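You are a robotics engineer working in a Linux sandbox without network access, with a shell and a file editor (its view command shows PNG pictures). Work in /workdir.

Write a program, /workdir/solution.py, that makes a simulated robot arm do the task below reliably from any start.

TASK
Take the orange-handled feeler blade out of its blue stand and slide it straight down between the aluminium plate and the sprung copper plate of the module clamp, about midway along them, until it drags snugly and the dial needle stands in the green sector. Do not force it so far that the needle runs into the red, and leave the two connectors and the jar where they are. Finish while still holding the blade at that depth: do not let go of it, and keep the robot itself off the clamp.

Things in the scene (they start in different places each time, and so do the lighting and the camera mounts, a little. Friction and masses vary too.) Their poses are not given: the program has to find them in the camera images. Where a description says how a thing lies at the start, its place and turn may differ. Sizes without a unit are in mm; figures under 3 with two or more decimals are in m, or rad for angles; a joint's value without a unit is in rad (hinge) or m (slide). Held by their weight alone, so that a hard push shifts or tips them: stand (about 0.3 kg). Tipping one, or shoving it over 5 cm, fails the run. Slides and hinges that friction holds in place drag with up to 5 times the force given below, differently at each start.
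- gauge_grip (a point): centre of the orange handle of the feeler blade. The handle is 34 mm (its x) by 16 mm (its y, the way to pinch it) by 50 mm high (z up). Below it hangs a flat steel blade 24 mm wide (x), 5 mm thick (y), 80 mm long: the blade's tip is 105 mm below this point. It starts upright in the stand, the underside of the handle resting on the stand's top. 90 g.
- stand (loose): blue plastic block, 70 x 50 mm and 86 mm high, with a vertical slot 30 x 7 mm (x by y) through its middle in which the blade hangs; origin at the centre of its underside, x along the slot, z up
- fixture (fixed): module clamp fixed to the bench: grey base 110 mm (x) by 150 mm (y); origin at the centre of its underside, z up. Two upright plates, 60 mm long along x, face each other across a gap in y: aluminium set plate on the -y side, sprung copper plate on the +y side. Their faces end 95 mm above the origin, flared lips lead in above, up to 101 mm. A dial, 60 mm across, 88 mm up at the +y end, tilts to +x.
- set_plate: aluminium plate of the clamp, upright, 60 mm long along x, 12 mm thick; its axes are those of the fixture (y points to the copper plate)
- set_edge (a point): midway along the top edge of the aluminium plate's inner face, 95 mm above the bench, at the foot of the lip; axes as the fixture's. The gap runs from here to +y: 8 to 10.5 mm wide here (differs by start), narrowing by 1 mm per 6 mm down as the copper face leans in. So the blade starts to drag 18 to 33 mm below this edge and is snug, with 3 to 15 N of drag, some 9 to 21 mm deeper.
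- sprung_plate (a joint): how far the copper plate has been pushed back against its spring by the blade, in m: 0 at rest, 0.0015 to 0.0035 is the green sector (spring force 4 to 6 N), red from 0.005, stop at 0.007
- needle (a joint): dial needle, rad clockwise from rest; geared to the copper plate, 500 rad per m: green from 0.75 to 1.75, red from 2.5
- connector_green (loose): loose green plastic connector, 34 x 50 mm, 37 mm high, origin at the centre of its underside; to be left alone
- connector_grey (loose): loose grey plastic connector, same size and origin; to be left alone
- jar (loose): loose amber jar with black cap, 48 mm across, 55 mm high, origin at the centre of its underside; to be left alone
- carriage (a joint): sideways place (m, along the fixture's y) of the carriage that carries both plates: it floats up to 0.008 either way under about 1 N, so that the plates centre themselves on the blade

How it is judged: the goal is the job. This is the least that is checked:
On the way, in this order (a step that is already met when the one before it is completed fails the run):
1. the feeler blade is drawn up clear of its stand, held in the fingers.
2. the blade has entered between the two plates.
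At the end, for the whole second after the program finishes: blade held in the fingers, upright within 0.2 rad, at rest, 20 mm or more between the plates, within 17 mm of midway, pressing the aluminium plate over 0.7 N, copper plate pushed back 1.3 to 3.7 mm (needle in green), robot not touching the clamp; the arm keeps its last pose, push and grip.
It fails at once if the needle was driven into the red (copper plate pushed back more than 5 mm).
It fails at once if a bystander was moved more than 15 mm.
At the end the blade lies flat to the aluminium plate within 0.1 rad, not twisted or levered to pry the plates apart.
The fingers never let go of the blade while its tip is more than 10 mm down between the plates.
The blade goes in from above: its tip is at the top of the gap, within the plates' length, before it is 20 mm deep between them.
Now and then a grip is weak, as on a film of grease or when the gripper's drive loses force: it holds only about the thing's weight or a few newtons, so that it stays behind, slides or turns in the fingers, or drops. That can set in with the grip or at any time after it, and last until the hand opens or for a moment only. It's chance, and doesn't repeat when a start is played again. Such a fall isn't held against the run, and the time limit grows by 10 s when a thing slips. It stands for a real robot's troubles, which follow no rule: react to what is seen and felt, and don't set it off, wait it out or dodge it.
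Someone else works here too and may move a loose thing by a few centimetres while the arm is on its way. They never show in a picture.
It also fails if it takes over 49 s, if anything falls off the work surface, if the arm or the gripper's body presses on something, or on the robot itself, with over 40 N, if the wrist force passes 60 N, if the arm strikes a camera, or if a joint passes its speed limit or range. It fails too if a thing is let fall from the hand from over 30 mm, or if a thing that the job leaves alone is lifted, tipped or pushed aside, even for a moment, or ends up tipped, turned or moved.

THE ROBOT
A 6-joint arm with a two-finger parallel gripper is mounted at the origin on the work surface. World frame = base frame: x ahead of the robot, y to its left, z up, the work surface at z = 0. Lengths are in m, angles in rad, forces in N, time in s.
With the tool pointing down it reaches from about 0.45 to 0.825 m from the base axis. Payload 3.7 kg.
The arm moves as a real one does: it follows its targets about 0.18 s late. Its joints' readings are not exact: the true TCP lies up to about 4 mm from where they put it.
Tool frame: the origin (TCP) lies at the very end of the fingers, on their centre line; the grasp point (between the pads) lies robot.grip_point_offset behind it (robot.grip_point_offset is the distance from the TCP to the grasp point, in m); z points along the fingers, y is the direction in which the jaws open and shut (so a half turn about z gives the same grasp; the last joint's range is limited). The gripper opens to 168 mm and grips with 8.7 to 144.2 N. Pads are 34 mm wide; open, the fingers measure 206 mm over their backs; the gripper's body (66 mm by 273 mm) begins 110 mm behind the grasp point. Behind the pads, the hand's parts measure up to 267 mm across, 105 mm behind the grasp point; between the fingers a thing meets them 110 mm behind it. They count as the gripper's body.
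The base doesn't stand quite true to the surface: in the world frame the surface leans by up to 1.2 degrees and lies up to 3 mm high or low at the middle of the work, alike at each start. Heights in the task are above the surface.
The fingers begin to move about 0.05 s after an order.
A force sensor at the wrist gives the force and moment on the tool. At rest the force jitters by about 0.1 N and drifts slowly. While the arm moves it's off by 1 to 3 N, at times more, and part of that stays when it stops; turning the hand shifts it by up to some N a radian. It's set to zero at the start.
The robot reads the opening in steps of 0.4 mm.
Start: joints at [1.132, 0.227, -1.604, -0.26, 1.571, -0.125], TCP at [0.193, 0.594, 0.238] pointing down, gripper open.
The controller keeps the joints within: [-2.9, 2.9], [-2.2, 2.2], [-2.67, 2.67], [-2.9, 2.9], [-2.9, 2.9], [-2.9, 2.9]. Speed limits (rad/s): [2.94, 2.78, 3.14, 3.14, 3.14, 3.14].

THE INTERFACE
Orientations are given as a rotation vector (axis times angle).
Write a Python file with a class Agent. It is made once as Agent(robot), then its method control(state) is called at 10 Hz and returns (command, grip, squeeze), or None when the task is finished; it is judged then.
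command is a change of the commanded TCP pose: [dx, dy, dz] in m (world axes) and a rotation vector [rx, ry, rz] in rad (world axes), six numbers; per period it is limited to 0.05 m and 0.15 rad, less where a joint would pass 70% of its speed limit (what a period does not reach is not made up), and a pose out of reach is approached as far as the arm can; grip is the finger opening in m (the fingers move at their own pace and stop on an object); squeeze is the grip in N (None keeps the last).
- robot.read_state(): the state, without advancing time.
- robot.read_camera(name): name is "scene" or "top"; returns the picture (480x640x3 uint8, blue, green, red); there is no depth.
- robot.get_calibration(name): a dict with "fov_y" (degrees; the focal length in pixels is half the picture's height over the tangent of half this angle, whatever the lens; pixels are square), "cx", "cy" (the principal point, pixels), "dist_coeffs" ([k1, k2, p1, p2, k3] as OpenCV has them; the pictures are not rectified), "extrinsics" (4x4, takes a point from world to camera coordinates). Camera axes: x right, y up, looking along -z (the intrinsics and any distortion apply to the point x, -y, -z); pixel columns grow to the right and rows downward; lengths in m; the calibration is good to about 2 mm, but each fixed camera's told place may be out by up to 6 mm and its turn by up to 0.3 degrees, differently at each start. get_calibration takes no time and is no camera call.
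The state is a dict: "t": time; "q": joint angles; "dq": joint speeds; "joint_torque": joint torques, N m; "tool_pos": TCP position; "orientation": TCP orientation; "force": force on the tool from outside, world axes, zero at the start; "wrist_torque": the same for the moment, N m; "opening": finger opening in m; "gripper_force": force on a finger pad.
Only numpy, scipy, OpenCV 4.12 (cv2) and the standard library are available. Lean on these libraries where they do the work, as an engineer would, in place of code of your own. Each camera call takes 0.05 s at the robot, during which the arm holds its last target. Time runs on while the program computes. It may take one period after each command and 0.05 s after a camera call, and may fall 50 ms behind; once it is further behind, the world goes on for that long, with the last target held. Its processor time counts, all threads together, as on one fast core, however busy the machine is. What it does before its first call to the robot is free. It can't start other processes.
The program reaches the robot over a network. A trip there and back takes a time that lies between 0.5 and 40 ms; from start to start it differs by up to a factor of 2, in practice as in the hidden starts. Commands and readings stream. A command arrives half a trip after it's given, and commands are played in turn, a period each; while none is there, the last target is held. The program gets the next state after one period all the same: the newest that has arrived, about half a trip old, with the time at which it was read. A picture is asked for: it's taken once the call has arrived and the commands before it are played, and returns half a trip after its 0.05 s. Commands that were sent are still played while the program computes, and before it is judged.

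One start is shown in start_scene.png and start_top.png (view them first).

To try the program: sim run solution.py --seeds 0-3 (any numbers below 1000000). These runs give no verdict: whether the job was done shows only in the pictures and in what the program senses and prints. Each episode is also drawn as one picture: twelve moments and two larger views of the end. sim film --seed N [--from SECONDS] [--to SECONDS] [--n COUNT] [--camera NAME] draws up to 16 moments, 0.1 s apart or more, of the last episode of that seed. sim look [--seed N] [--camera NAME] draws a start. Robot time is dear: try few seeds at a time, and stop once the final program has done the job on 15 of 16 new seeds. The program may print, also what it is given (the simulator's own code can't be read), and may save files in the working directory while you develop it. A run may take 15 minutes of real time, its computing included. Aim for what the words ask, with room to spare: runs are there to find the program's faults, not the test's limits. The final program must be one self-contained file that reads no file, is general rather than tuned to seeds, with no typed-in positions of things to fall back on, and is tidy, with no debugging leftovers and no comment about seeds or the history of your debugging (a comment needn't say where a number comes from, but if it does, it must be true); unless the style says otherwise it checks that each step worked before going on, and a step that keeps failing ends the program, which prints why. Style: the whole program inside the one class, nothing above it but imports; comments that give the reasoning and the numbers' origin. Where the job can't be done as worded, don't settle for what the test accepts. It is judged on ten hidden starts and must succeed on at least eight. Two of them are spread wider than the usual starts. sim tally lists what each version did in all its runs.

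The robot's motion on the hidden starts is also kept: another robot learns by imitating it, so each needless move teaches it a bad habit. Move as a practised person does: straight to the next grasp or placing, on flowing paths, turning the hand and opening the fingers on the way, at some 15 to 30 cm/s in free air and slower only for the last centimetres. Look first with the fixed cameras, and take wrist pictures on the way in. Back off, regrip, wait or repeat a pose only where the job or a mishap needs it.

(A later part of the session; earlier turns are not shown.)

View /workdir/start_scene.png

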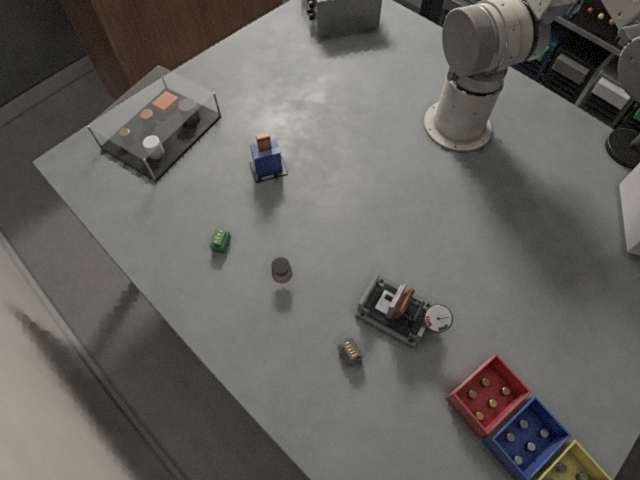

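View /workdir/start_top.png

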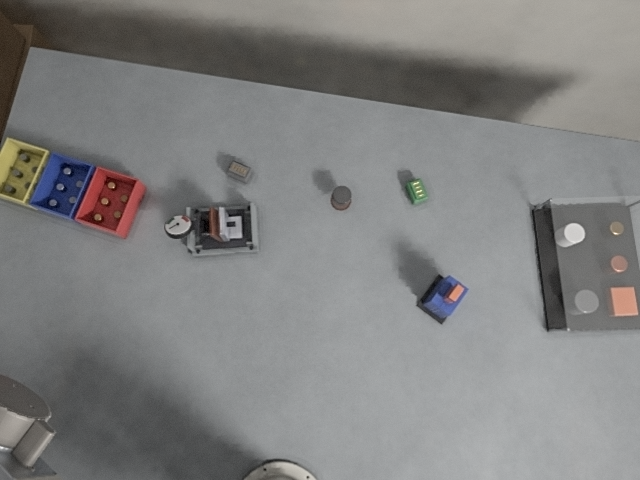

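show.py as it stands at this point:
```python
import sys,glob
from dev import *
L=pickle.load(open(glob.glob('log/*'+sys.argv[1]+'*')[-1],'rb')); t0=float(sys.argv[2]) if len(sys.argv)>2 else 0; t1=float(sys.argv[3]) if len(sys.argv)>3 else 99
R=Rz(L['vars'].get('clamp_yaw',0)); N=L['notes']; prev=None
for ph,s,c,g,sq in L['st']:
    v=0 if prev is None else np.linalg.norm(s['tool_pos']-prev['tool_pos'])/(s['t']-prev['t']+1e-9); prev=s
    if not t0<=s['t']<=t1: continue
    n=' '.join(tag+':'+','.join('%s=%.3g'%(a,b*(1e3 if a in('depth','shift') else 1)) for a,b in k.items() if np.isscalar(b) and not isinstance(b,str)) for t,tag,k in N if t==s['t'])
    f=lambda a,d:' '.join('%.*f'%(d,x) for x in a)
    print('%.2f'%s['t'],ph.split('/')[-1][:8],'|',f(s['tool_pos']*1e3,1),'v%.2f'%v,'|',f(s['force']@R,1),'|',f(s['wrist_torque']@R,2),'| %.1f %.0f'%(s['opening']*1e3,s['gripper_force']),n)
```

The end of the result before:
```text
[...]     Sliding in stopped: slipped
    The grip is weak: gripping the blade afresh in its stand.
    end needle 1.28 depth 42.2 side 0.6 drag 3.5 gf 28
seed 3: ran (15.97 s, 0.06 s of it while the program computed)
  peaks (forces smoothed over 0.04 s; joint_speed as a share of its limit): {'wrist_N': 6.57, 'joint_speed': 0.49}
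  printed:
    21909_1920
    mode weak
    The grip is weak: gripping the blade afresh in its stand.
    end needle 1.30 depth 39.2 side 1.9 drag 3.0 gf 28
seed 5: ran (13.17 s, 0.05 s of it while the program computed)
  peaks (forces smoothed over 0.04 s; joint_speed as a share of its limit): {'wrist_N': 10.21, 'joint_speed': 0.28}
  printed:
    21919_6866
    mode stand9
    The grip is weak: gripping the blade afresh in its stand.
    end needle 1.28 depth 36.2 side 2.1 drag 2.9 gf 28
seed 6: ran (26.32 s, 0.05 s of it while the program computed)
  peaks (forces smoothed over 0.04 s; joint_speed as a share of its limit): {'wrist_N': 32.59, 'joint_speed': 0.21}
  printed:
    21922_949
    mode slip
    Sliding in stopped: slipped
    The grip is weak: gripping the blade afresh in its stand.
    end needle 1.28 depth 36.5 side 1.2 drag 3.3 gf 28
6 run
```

```bash
cd /workdir; python3 show.py 21919_6866 3.9 7.5 | cut -c1-150; echo; python3 show.py 21909_2102 8.2 10.5| cut -c1-170; echo; python3 show.py 21909_6540 13 19| cut -c1-150|awk 'NR%2==0||NR>42'; echo; python3 show.py 21909_1920 3.5 9| cut -c1-150|awk 'NR%2==0'
```

```bash
cd /workdir; sim film --seed 5 --from 3.8 --to 7.5 --n 12
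```

```text
3.96 pinch | 620.2 46.7 104.6 v0.01 | 1.4 -1.0 0.1 | -0.03 -0.08 -0.04 | 52.7 0 
4.06 pinch | 620.7 46.5 105.0 v0.01 | 1.8 -1.0 0.6 | -0.04 -0.10 -0.07 | 39.3 0 
4.16 pinch | 620.8 46.2 105.0 v0.00 | 1.0 -2.2 1.1 | -0.32 0.07 -0.06 | 23.9 1 
4.26 pinch | 620.6 46.2 104.7 v0.00 | 2.8 3.3 -0.0 | 0.72 -0.35 -0.06 | 16.1 28 
4.36 draw | 620.4 46.2 104.4 v0.00 | 3.0 -0.2 0.3 | 0.17 -0.35 -0.07 | 16.1 28 
4.46 draw | 618.7 46.3 105.1 v0.02 | 1.8 0.9 -2.0 | 0.15 -0.17 -0.07 | 16.1 6 
4.56 put_back | 618.9 46.3 112.9 v0.08 | 1.2 -0.7 -2.1 | -0.05 -0.07 -0.07 | 16.1 12 
4.66 put_back | 621.0 46.2 123.6 v0.11 | 2.4 -1.8 -0.2 | -0.39 0.01 -0.08 | 16.1 12 
4.76 put_back | 621.5 46.2 128.5 v0.05 | 1.6 -0.4 0.1 | -0.10 -0.07 -0.06 | 16.1 12 pb:fz=0,shift=0
4.86 put_back | 620.8 46.2 128.3 v0.01 | 1.4 -0.6 -0.8 | -0.06 -0.07 -0.07 | 16.1 12 pb:fz=-0.292,shift=0
4.96 put_back | 621.0 46.2 126.7 v0.02 | 1.2 -0.5 -0.5 | -0.03 -0.10 -0.06 | 16.1 12 pb:fz=-0.588,shift=0
5.06 put_back | 620.8 46.3 122.9 v0.04 | 1.6 0.0 -0.7 | -0.01 -0.10 -0.07 | 16.1 12 pb:fz=-0.532,shift=0
5.16 put_back | 620.3 46.3 118.2 v0.05 | 2.5 -0.7 -0.4 | -0.03 -0.08 -0.07 | 16.1 12 pb:fz=-0.519,shift=0
5.26 put_back | 620.2 46.3 114.1 v0.04 | 2.1 -0.7 -1.0 | -0.03 -0.10 -0.08 | 16.1 12 pb:fz=-0.67,shift=0
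5.36 put_back | 620.3 46.3 110.3 v0.04 | 1.8 -0.3 -1.3 | -0.05 -0.10 -0.08 | 16.1 12 pb:fz=-1.11,shift=0
5.46 put_back | 620.2 46.3 106.5 v0.04 | 1.9 -0.5 -2.3 | -0.08 -0.12 -0.07 | 16.1 12 pb:fz=-1.78,shift=0
5.56 put_back | 621.0 46.3 105.3 v0.01 | 0.2 -1.2 8.8 | -0.18 0.63 -0.08 | 16.1 12 
5.66 release | 621.0 46.3 105.0 v0.00 | 1.7 -1.2 0.1 | -0.05 -0.10 -0.07 | 19.4 0 
5.76 release | 620.6 46.3 104.6 v0.00 | 2.1 -1.1 0.3 | -0.06 -0.14 -0.08 | 32.9 0 
5.86 release | 620.2 46.4 104.3 v0.01 | 1.8 -1.2 0.5 | -0.05 -0.11 -0.07 | 48.2 0 
5.96 pinch | 620.0 46.4 104.3 v0.00 | 1.7 -0.8 0.2 | -0.04 -0.11 -0.07 | 51.6 0 
6.06 pinch | 620.1 46.4 104.6 v0.00 | 2.1 -0.8 0.0 | -0.03 -0.13 -0.08 | 38.9 0 
6.16 pinch | 620.1 46.4 104.8 v0.00 | 1.9 -0.9 0.2 | -0.04 -0.11 -0.08 | 23.6 0 
6.26 pinch | 620.1 46.4 104.8 v0.00 | 2.1 -0.9 -0.5 | -0.04 -0.14 -0.07 | 16.1 28 
6.36 draw | 619.8 46.4 104.9 v0.00 | 2.1 -0.8 -1.4 | -0.05 -0.14 -0.07 | 16.1 28 
6.46 draw | 619.0 46.5 107.1 v0.02 | 2.2 -0.1 -3.4 | 0.15 -0.18 -0.08 | 16.1 28 
6.56 draw | 619.1 46.5 115.5 v0.08 | 2.0 -1.9 -3.3 | -0.04 -0.09 -0.05 | 16.1 28 
6.66 draw | 619.7 46.4 130.1 v0.15 | 3.7 -0.3 -1.1 | -0.04 -0.12 -0.08 | 16.1 28 
6.76 draw | 620.4 46.4 148.6 v0.19 | 1.4 -2.7 -1.7 | -0.03 -0.10 -0.08 | 16.1 28 
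6.86 draw | 620.8 46.4 168.6 v0.20 | 1.8 0.6 -2.7 | -0.05 -0.08 -0.05 | 16.1 28 
6.96 draw | 621.1 46.4 188.6 v0.20 | 2.0 -0.7 -2.0 | -0.04 -0.09 -0.06 | 16.1 28 
7.06 draw | 621.3 46.3 207.3 v0.19 | 1.3 -0.5 0.6 | -0.04 -0.08 -0.07 | 16.1 28 
7.16 draw | 621.4 46.3 222.7 v0.15 | 0.5 -1.3 0.3 | -0.09 -0.08 -0.05 | 16.1 28 
7.26 carry | 621.0 46.2 233.3 v0.11 | 2.5 -1.0 1.0 | 0.04 -0.16 -0.07 | 16.1 28 
7.36 carry | 618.0 43.4 238.0 v0.06 | 1.8 1.2 0.2 | 0.17 -0.09 -0.07 | 16.1 28 
7.46 carry | 613.6 35.2 240.2 v0.10 | 2.6 -0.1 -0.5 | 0.16 -0.09 -0.07 | 16.1 28 

8.22 slide_in | 560.6 90.2 212.1 v0.08 | 1.7 -1.8 -1.9 | -0.05 -0.05 -0.02 | 16.1 28 in:depth=-18.4,drag=-0.799,side=-0.138
8.32 slide_in | 560.7 90.3 208.9 v0.03 | 2.4 -2.2 -1.2 | -0.07 -0.08 -0.03 | 16.1 28 in:depth=-15.1,drag=-0.078,side=-0.188
8.42 slide_in | 561.3 90.6 208.1 v0.01 | 2.4 -2.2 -0.3 | -0.06 -0.08 -0.03 | 16.1 28 in:depth=-14.3,drag=1.1,side=-0.0589
8.52 slide_in | 561.4 91.0 206.4 v0.02 | 2.3 -1.8 -0.8 | -0.06 -0.09 -0.04 | 16.1 28 in:depth=-12.6,drag=0.394,side=0.00168
8.62 slide_in | 561.1 91.2 203.9 v0.02 | 3.0 -2.8 -1.3 | -0.06 -0.07 -0.03 | 16.1 28 in:depth=-10.2,drag=-0.553,side=0.00964
8.72 slide_in | 561.0 91.3 201.4 v0.02 | 2.8 -2.1 -0.5 | -0.06 -0.08 -0.04 | 16.1 28 in:depth=-7.67,drag=0.3,side=0.00255
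8.82 slide_in | 561.0 91.4 199.1 v0.02 | 2.4 -1.7 -1.5 | -0.05 -0.07 -0.04 | 16.1 28 in:depth=-5.37,drag=-0.748,side=0.0281
8.92 slide_in | 561.0 91.4 196.9 v0.02 | 2.4 -2.1 -0.6 | -0.07 -0.08 -0.03 | 16.1 28 in:depth=-3.18,drag=0.184,side=-0.0119
9.02 slide_in | 561.3 91.5 195.1 v0.02 | 2.4 -0.8 3.2 | 0.49 -0.07 -0.02 | 16.1 28 in:depth=-1.4,drag=3.92,side=1.43
9.12 slide_in | 561.5 91.6 193.3 v0.02 | 2.4 -0.8 4.7 | 0.79 -0.09 -0.04 | 16.1 28 in:depth=0.494,drag=5.41,side=2.19
9.22 slide_in | 561.0 91.9 190.4 v0.03 | 2.5 -0.5 -0.7 | 0.80 -0.11 -0.04 | 16.1 28 in:depth=3.34,drag=0.0565,side=2.21
9.32 slide_in | 560.9 92.1 187.9 v0.03 | 2.7 -0.8 -0.7 | 0.36 -0.08 -0.03 | 16.1 28 in:depth=5.9,drag=0.0438,side=1.09
9.42 slide_in | 562.4 92.6 187.2 v0.02 | -0.1 -1.7 15.7 | 0.10 0.96 -0.03 | 16.1 28 read:shift=1.21e-14,like=0.992,dark=0.274 needle:depth=6.75,needle=0.025
9.57 rise | 564.0 93.2 186.8 v0.01 | -1.6 -1.4 26.4 | 0.23 1.50 -0.03 | 16.1 28 
9.68 rise | 562.8 93.2 187.2 v0.01 | 5.0 -0.7 5.7 | 0.64 -0.67 -0.04 | 16.1 28 
9.78 rise | 559.7 92.8 190.7 v0.05 | 2.0 -0.9 -4.1 | 0.35 0.00 -0.03 | 16.1 28 
9.88 rise | 560.6 92.8 201.9 v0.11 | 2.2 -2.0 -0.5 | -0.06 -0.10 -0.03 | 16.1 28 
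9.97 rise | 561.6 92.8 212.5 v0.11 | 1.3 -2.1 -0.0 | -0.08 -0.09 -0.03 | 16.1 28 
10.07 rise | 561.8 92.8 218.2 v0.06 | 2.5 -1.3 -0.0 | -0.05 -0.09 -0.04 | 16.1 28 
10.18 slide_in | 561.7 92.9 219.4 v0.01 | 3.1 -2.0 -0.3 | -0.11 -0.13 -0.03 | 16.1 28 
10.28 slide_in | 562.8 95.1 217.8 v0.03 | 2.4 -3.0 -0.2 | -0.08 -0.08 -0.04 | 16.1 28 
10.38 slide_in | 563.9 97.6 213.1 v0.05 | 2.9 -1.6 -1.3 | 0.02 -0.10 -0.02 | 16.1 28 in:depth=-19.3,drag=-0.735,side=0.21
10.47 slide_in | 563.2 98.6 208.7 v0.05 | 2.7 -1.4 -1.8 | -0.03 -0.07 -0.03 | 16.1 28 in:depth=-14.9,drag=-1.21,side=0.0613

13.18 put_back | 485.8 -60.9 220.6 v0.01 | -0.5 -0.9 -1.4 | 0.01 -0.00 -0.01 | 16.1 12 
13.38 put_back | 485.4 -61.1 220.6 v0.00 | -0.5 -1.0 -1.2 | 0.03 -0.00 -0.01 | 16.1 12 pb:fz=0,shift=0
13.58 put_back | 485.2 -61.4 219.7 v0.01 | -0.7 -1.1 -1.1 | 0.02 0.00 -0.00 | 16.1 12 pb:fz=0.4,shift=0
13.78 put_back | 485.2 -61.6 215.2 v0.03 | -0.1 -0.8 -1.3 | 0.01 0.01 -0.01 | 16.1 12 pb:fz=0.0311,shift=0
13.98 put_back | 485.2 -61.6 209.9 v0.03 | -0.5 -0.3 -1.3 | 0.02 -0.01 -0.01 | 16.1 12 pb:fz=-0.073,shift=0
14.18 put_back | 485.3 -61.6 205.0 v0.02 | -0.1 -0.6 -0.8 | 0.01 0.02 -0.00 | 16.1 12 pb:fz=0.162,shift=0
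14.38 put_back | 485.3 -61.6 200.0 v0.03 | -0.3 -0.7 -1.3 | 0.02 0.00 -0.01 | 16.1 12 pb:fz=-0.172,shift=0
14.58 put_back | 485.3 -61.6 195.1 v0.02 | -1.1 0.0 -1.0 | 0.01 -0.01 -0.02 | 16.1 12 pb:fz=0.249,shift=0
14.78 put_back | 485.3 -61.6 190.1 v0.03 | -1.0 -0.6 -1.1 | 0.01 -0.00 -0.01 | 16.1 12 pb:fz=0.096,shift=0
14.98 put_back | 485.3 -61.6 185.1 v0.03 | -1.1 -0.8 -0.9 | 0.01 -0.01 -0.02 | 16.1 12 pb:fz=0.13,shift=0
15.18 put_back | 485.3 -61.6 180.1 v0.03 | -1.1 -0.4 -0.9 | 0.01 -0.01 -0.02 | 16.1 12 pb:fz=0.252,shift=0
15.38 put_back | 485.4 -61.6 175.1 v0.03 | -0.6 -0.3 -0.6 | 0.01 0.01 0.01 | 16.1 12 pb:fz=0.483,shift=0
15.58 put_back | 485.4 -61.6 170.1 v0.02 | -0.8 -0.5 -0.9 | 0.01 0.00 -0.01 | 16.1 12 pb:fz=0.666,shift=0
15.78 put_back | 485.4 -61.6 165.1 v0.03 | -0.8 -0.3 -0.6 | 0.01 -0.00 -0.02 | 16.1 12 pb:fz=0.492,shift=0
15.98 put_back | 485.4 -61.6 160.1 v0.03 | -0.2 -0.8 -0.8 | 0.01 0.00 -0.01 | 16.1 12 pb:fz=0.422,shift=0
16.18 put_back | 485.4 -61.6 155.1 v0.03 | -0.4 -0.5 -1.0 | 0.01 0.01 0.00 | 16.1 12 pb:fz=0.245,shift=0
16.38 put_back | 485.4 -61.6 150.1 v0.03 | -0.5 -1.0 -0.8 | 0.02 -0.00 -0.02 | 16.1 12 pb:fz=0.123,shift=0
16.58 put_back | 485.4 -61.6 145.0 v0.03 | -0.7 -0.6 -0.9 | 0.02 0.02 -0.02 | 16.1 12 pb:fz=0.309,shift=0
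16.78 put_back | 485.4 -61.6 138.0 v0.04 | -1.0 -1.4 -1.4 | 0.02 0.00 -0.02 | 16.1 12 pb:fz=-0.194,shift=0
16.98 put_back | 485.3 -61.6 129.9 v0.04 | -0.3 -0.7 -2.0 | 0.03 -0.01 -0.00 | 16.1 12 pb:fz=-0.0788,shift=0
17.18 put_back | 485.4 -61.6 122.0 v0.04 | -1.2 -1.4 -1.3 | 0.02 -0.00 -0.02 | 16.1 12 pb:fz=0.0457,shift=0
17.28 put_back | 485.4 -61.6 118.0 v0.04 | -0.3 -0.4 -0.7 | 0.01 -0.01 0.00 | 16.1 12 pb:fz=0.138,shift=0
17.38 put_back | 485.4 -61.6 114.0 v0.04 | -1.0 -0.1 -0.9 | 0.01 0.00 0.00 | 16.1 12 pb:fz=0.342,shift=0
17.48 put_back | 485.4 -61.6 110.0 v0.04 | -0.2 -0.9 -1.8 | 0.03 0.01 -0.00 | 16.1 12 pb:fz=-0.187,shift=0
17.58 put_back | 485.4 -61.6 106.0 v0.04 | 0.1 -0.7 -0.8 | 0.03 0.01 -0.01 | 16.1 12 pb:fz=-0.11,shift=0
17.68 put_back | 486.9 -62.1 103.5 v0.03 | -6.8 -0.6 23.1 | -0.05 1.71 0.00 | 16.1 12 pb:fz=12.3,shift=0
17.78 release | 487.4 -62.2 101.1 v0.03 | -1.1 -0.7 -0.6 | 0.03 -0.04 -0.01 | 19.4 0 
17.88 release | 484.3 -61.3 98.8 v0.04 | -0.9 -0.6 -1.6 | 0.03 0.05 -0.01 | 32.9 0 
17.98 release | 484.5 -61.4 101.3 v0.03 | -0.9 -0.2 0.6 | 0.02 0.01 -0.01 | 48.2 0 
18.08 pinch | 485.5 -61.7 103.4 v0.02 | -0.3 -0.5 0.8 | 0.01 -0.01 -0.01 | 51.6 0 
18.18 pinch | 485.4 -61.6 103.5 v0.00 | -0.3 -0.5 0.2 | 0.01 0.00 -0.01 | 38.9 0 
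18.28 pinch | 485.3 -61.6 103.5 v0.00 | -0.5 -0.3 0.4 | 0.00 0.01 -0.01 | 23.6 0 
18.38 pinch | 485.3 -61.6 103.5 v0.00 | -0.2 -0.3 0.2 | 0.00 -0.06 -0.01 | 16.1 28 
18.48 draw | 485.1 -61.5 103.5 v0.00 | -0.0 -0.1 -0.8 | 0.01 -0.10 -0.00 | 16.1 28 
18.58 draw | 484.0 -61.2 105.3 v0.02 | -1.0 -0.0 -3.2 | 0.02 0.01 -0.01 | 16.1 28 
18.68 draw | 484.0 -61.2 113.5 v0.08 | 0.2 -0.2 -2.4 | 0.01 -0.01 -0.01 | 16.1 28 
18.78 draw | 484.6 -61.4 127.8 v0.14 | 0.3 0.8 -1.8 | 0.01 -0.02 -0.01 | 16.1 28 
18.88 draw | 485.4 -61.6 146.3 v0.19 | 0.0 -0.6 -2.9 | 0.03 -0.01 -0.01 | 16.1 28 
18.98 draw | 486.0 -61.8 166.4 v0.20 | -0.5 0.2 -2.5 | 0.02 -0.01 -0.01 | 16.1 28 

3.62 approach | 557.4 94.8 110.1 v0.10 | -0.4 -1.0 -2.1 | -0.00 0.01 -0.02 | 56.1 0 
3.82 pinch | 558.2 94.4 104.6 v0.01 | 0.2 -0.7 -0.3 | 0.00 0.00 -0.01 | 52.7 0 
4.02 pinch | 558.9 94.1 105.0 v0.00 | -0.1 -0.7 -0.5 | 0.01 0.02 -0.01 | 23.6 0 
4.22 draw | 558.8 94.0 104.6 v0.00 | 0.2 -1.2 4.4 | -0.05 -0.03 -0.01 | 16.1 28 
4.42 draw | 556.5 93.9 113.1 v0.08 | -0.1 -0.1 -3.1 | 0.05 -0.03 -0.02 | 16.1 28 
4.62 draw | 558.0 94.0 146.3 v0.19 | -0.3 -0.7 -2.4 | 0.01 0.00 -0.01 | 16.1 28 
4.82 put_back | 559.3 94.0 183.7 v0.17 | -1.2 -0.6 -0.7 | -0.17 0.21 -0.01 | 16.1 12 
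5.02 put_back | 559.2 94.0 201.5 v0.06 | 0.1 -1.0 -0.4 | 0.01 0.02 -0.00 | 16.1 12 pb:fz=0.157,shift=0
5.22 put_back | 558.6 94.0 200.3 v0.01 | -0.3 -1.2 -1.4 | 0.01 0.01 -0.00 | 16.1 12 pb:fz=-0.884,shift=0
5.42 put_back | 558.3 94.0 195.1 v0.03 | -0.3 -1.0 -1.3 | 0.00 0.01 -0.02 | 16.1 12 pb:fz=-0.389,shift=0
5.62 put_back | 558.4 94.0 190.4 v0.02 | 0.1 -1.0 -1.6 | -0.00 0.00 -0.01 | 16.1 12 pb:fz=-0.927,shift=0
5.82 put_back | 558.5 94.0 185.5 v0.02 | 0.3 -1.1 -1.3 | -0.00 0.00 -0.01 | 16.1 12 pb:fz=-0.246,shift=0
6.02 put_back | 558.5 94.0 180.5 v0.02 | -0.4 -0.7 -1.6 | 0.00 0.01 -0.02 | 16.1 12 pb:fz=-0.992,shift=0
6.22 put_back | 558.5 94.0 175.6 v0.02 | -0.9 -1.0 -1.1 | -0.00 0.01 -0.01 | 16.1 12 pb:fz=-0.442,shift=0
6.42 put_back | 558.5 94.1 170.6 v0.02 | -0.1 -0.7 -1.5 | -0.01 0.01 -0.01 | 16.1 12 pb:fz=-0.768,shift=0
6.62 put_back | 558.5 94.1 165.6 v0.02 | 0.1 -0.5 -0.6 | -0.01 0.01 -0.00 | 16.1 12 pb:fz=-0.293,shift=0
6.82 put_back | 558.5 94.0 160.6 v0.02 | -0.5 -1.2 -1.3 | -0.01 0.02 0.00 | 16.1 12 pb:fz=-0.619,shift=0
7.02 put_back | 558.5 94.0 155.6 v0.03 | -0.1 -1.4 -1.0 | -0.01 0.02 -0.01 | 16.1 12 pb:fz=-0.47,shift=0
7.22 put_back | 558.5 94.0 150.6 v0.03 | 0.1 -1.0 -1.8 | 0.00 0.01 0.01 | 16.1 12 pb:fz=-1.09,shift=0
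7.42 put_back | 558.5 94.0 145.6 v0.02 | -0.5 -0.7 -1.7 | -0.00 0.02 -0.01 | 16.1 12 pb:fz=-0.939,shift=0
7.62 put_back | 558.7 94.0 139.9 v0.03 | -0.5 -1.1 -1.2 | -0.05 0.07 -0.01 | 16.1 12 pb:fz=-0.859,shift=0
7.82 put_back | 558.5 94.0 131.9 v0.04 | -0.5 -1.5 -1.0 | 0.01 0.01 -0.00 | 16.1 12 pb:fz=-0.406,shift=0
8.02 put_back | 558.5 94.0 123.9 v0.04 | -0.8 -1.3 -0.7 | -0.04 0.05 -0.00 | 16.1 12 pb:fz=-0.114,shift=0
8.22 put_back | 558.5 94.0 116.0 v0.04 | -1.2 -1.2 -1.6 | -0.12 0.14 0.00 | 16.1 12 pb:fz=-0.537,shift=0
8.42 put_back | 558.4 94.0 108.0 v0.04 | -0.8 -1.8 -1.8 | -0.11 0.13 -0.00 | 16.1 12 pb:fz=-0.581,shift=0
8.62 release | 558.7 94.0 104.6 v0.01 | -0.1 -0.4 -0.5 | 0.02 -0.01 -0.01 | 19.4 0 
8.82 release | 558.7 94.0 104.6 v0.00 | -0.1 -0.6 -0.8 | 0.01 0.01 -0.01 | 48.2 0
```

```text
picture: /workdir/pics/part_0_5.png
```

View /workdir/pics/part_0_5.png

```bash
cd /workdir; cat solution.py wrap.txt extra1.txt > devrun.py; sim run devrun.py --seeds 20-31 | grep -v drawn | grep -v printed | sed 's/peaks.*: {/{/'
```

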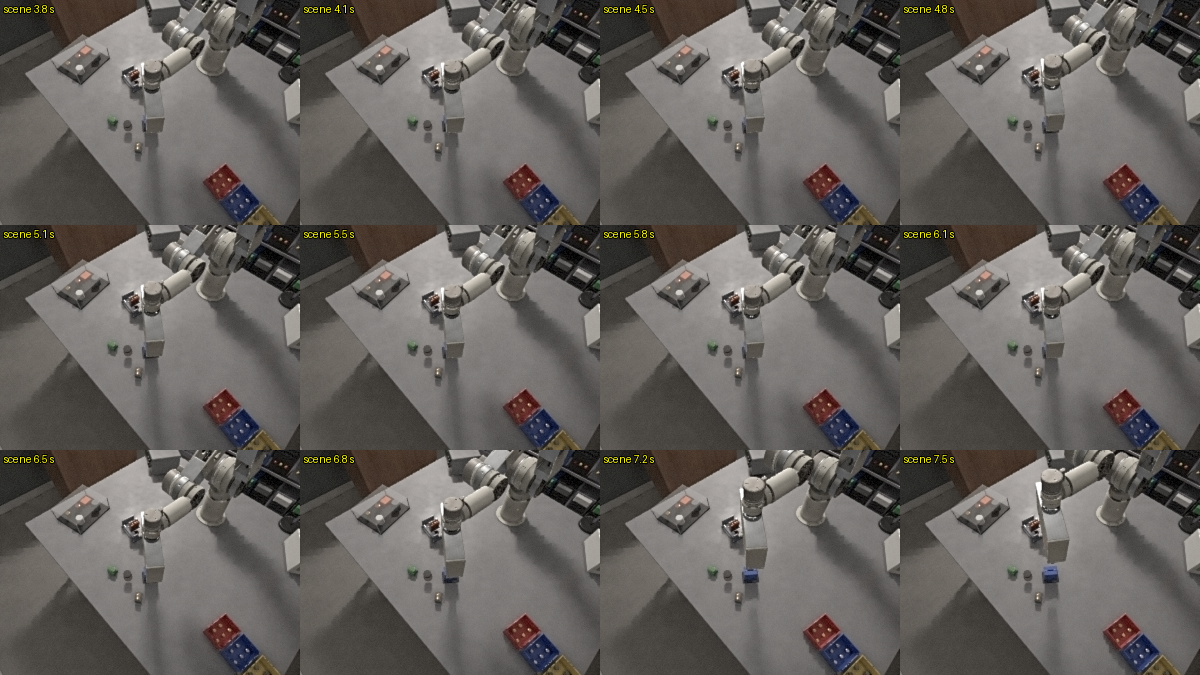

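```text
seed 20: ran (12.49 s, 0.06 s of it while the program computed)
  {'wrist_N': 17.99, 'joint_speed': 0.25}
    21957_8374
    Sliding in stopped: blocked
    end needle 1.33 depth 35.2 side -0.4 drag 2.3 gf 28
seed 21: ran (14.56 s, 0.07 s of it while the program computed)
  {'wrist_N': 10.15, 'joint_speed': 0.18}
    21957_10420
    The grip is weak: gripping the blade afresh in its stand.
    end needle 1.28 depth 49.1 side 1.8 drag 4.1 gf 28
seed 22: ran (11.07 s, 0.05 s of it while the program computed)
  {'wrist_N': 6.53, 'joint_speed': 0.2}
    21957_459
    end needle 1.30 depth 39.1 side -0.8 drag 2.6 gf 28
seed 23: ran (11.82 s, 0.05 s of it while the program computed)
  {'wrist_N': 5.52, 'joint_speed': 0.28}
    21957_164
    end needle 1.28 depth 35.4 side 1.8 drag 3.6 gf 28
seed 24: ran (40.19 s, 0.06 s of it while the program computed)
  {'wrist_N': 31.26, 'joint_speed': 0.23}
    21968_3073
    Sliding in stopped: slipped
    The grip is weak: gripping the blade afresh in its stand.
    Sliding in stopped: slipped
    The grip is weak: gripping the blade afresh in its stand.
    end needle 1.35 depth 46.1 side 1.1 drag 1.2 gf 28
seed 25: ran (10.77 s, 0.17 s of it while the program computed)
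  {'wrist_N': 3.24, 'joint_speed': 0.19}
    21968_851
    The stand has moved and the hand hides it.
    The stand has moved and the hand hides it.
    The stand has moved and the hand hides it.
    Giving up: could not grip the handle
    moved t=4.1 [0.002 0.003 0.178] 0.64 0.95
    moved t=5.1 [0.004 0.005 0.2  ] 0.63 1.0
    moved t=5.7 [0.004 0.006 0.202] 0.63 1.0
    moved t=6.2 [0.004 0.006 0.197] 0.63 1.0
    moved t=7.2 [0.004 0.005 0.181] 0.63 1.0
    moved t=7.8 [0.004 0.005 0.181] 0.63 1.0
    moved t=8.2 [0.004 0.005 0.172] 0.63 1.0
seed 26: ran (15.25 s, 0.06 s of it while the program computed)
  {'wrist_N': 7.41, 'joint_speed': 0.21}
    21968_1318
    The grip is weak: gripping the blade afresh in its stand.
    end needle 1.25 depth 51.1 side -0.2 drag 2.5 gf 28
seed 27: ran (11.39 s, 0.06 s of it while the program computed)
  {'wrist_N': 3.13, 'joint_speed': 0.24}
    21972_2504
    end needle 1.33 depth 43.7 side -0.5 drag 1.8 gf 28
seed 28: ran (11.95 s, 0.07 s of it while the program computed)
  {'wrist_N': 3.33, 'joint_speed': 0.47}
    21979_1692
    end needle 1.28 depth 46.9 side -0.0 drag 2.2 gf 28
seed 29: ran (12.95 s, 0.06 s of it while the program computed)
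  {'wrist_N': 7.31, 'joint_speed': 0.23}
    21984_2489
    end needle 1.33 depth 49.0 side 0.7 drag 3.1 gf 28
seed 30: ran (13.75 s, 0.05 s of it while the program computed)
  {'wrist_N': 7.26, 'joint_speed': 0.2}
    21990_917
    end needle 1.25 depth 50.1 side 0.4 drag 3.3 gf 28
seed 31: ran (11.48 s, 0.06 s of it while the program computed)
  {'wrist_N': 3.54, 'joint_speed': 0.22}
    21991_6275
    end needle 1.28 depth 43.5 side -1.0 drag 2.5 gf 28
12 run
```

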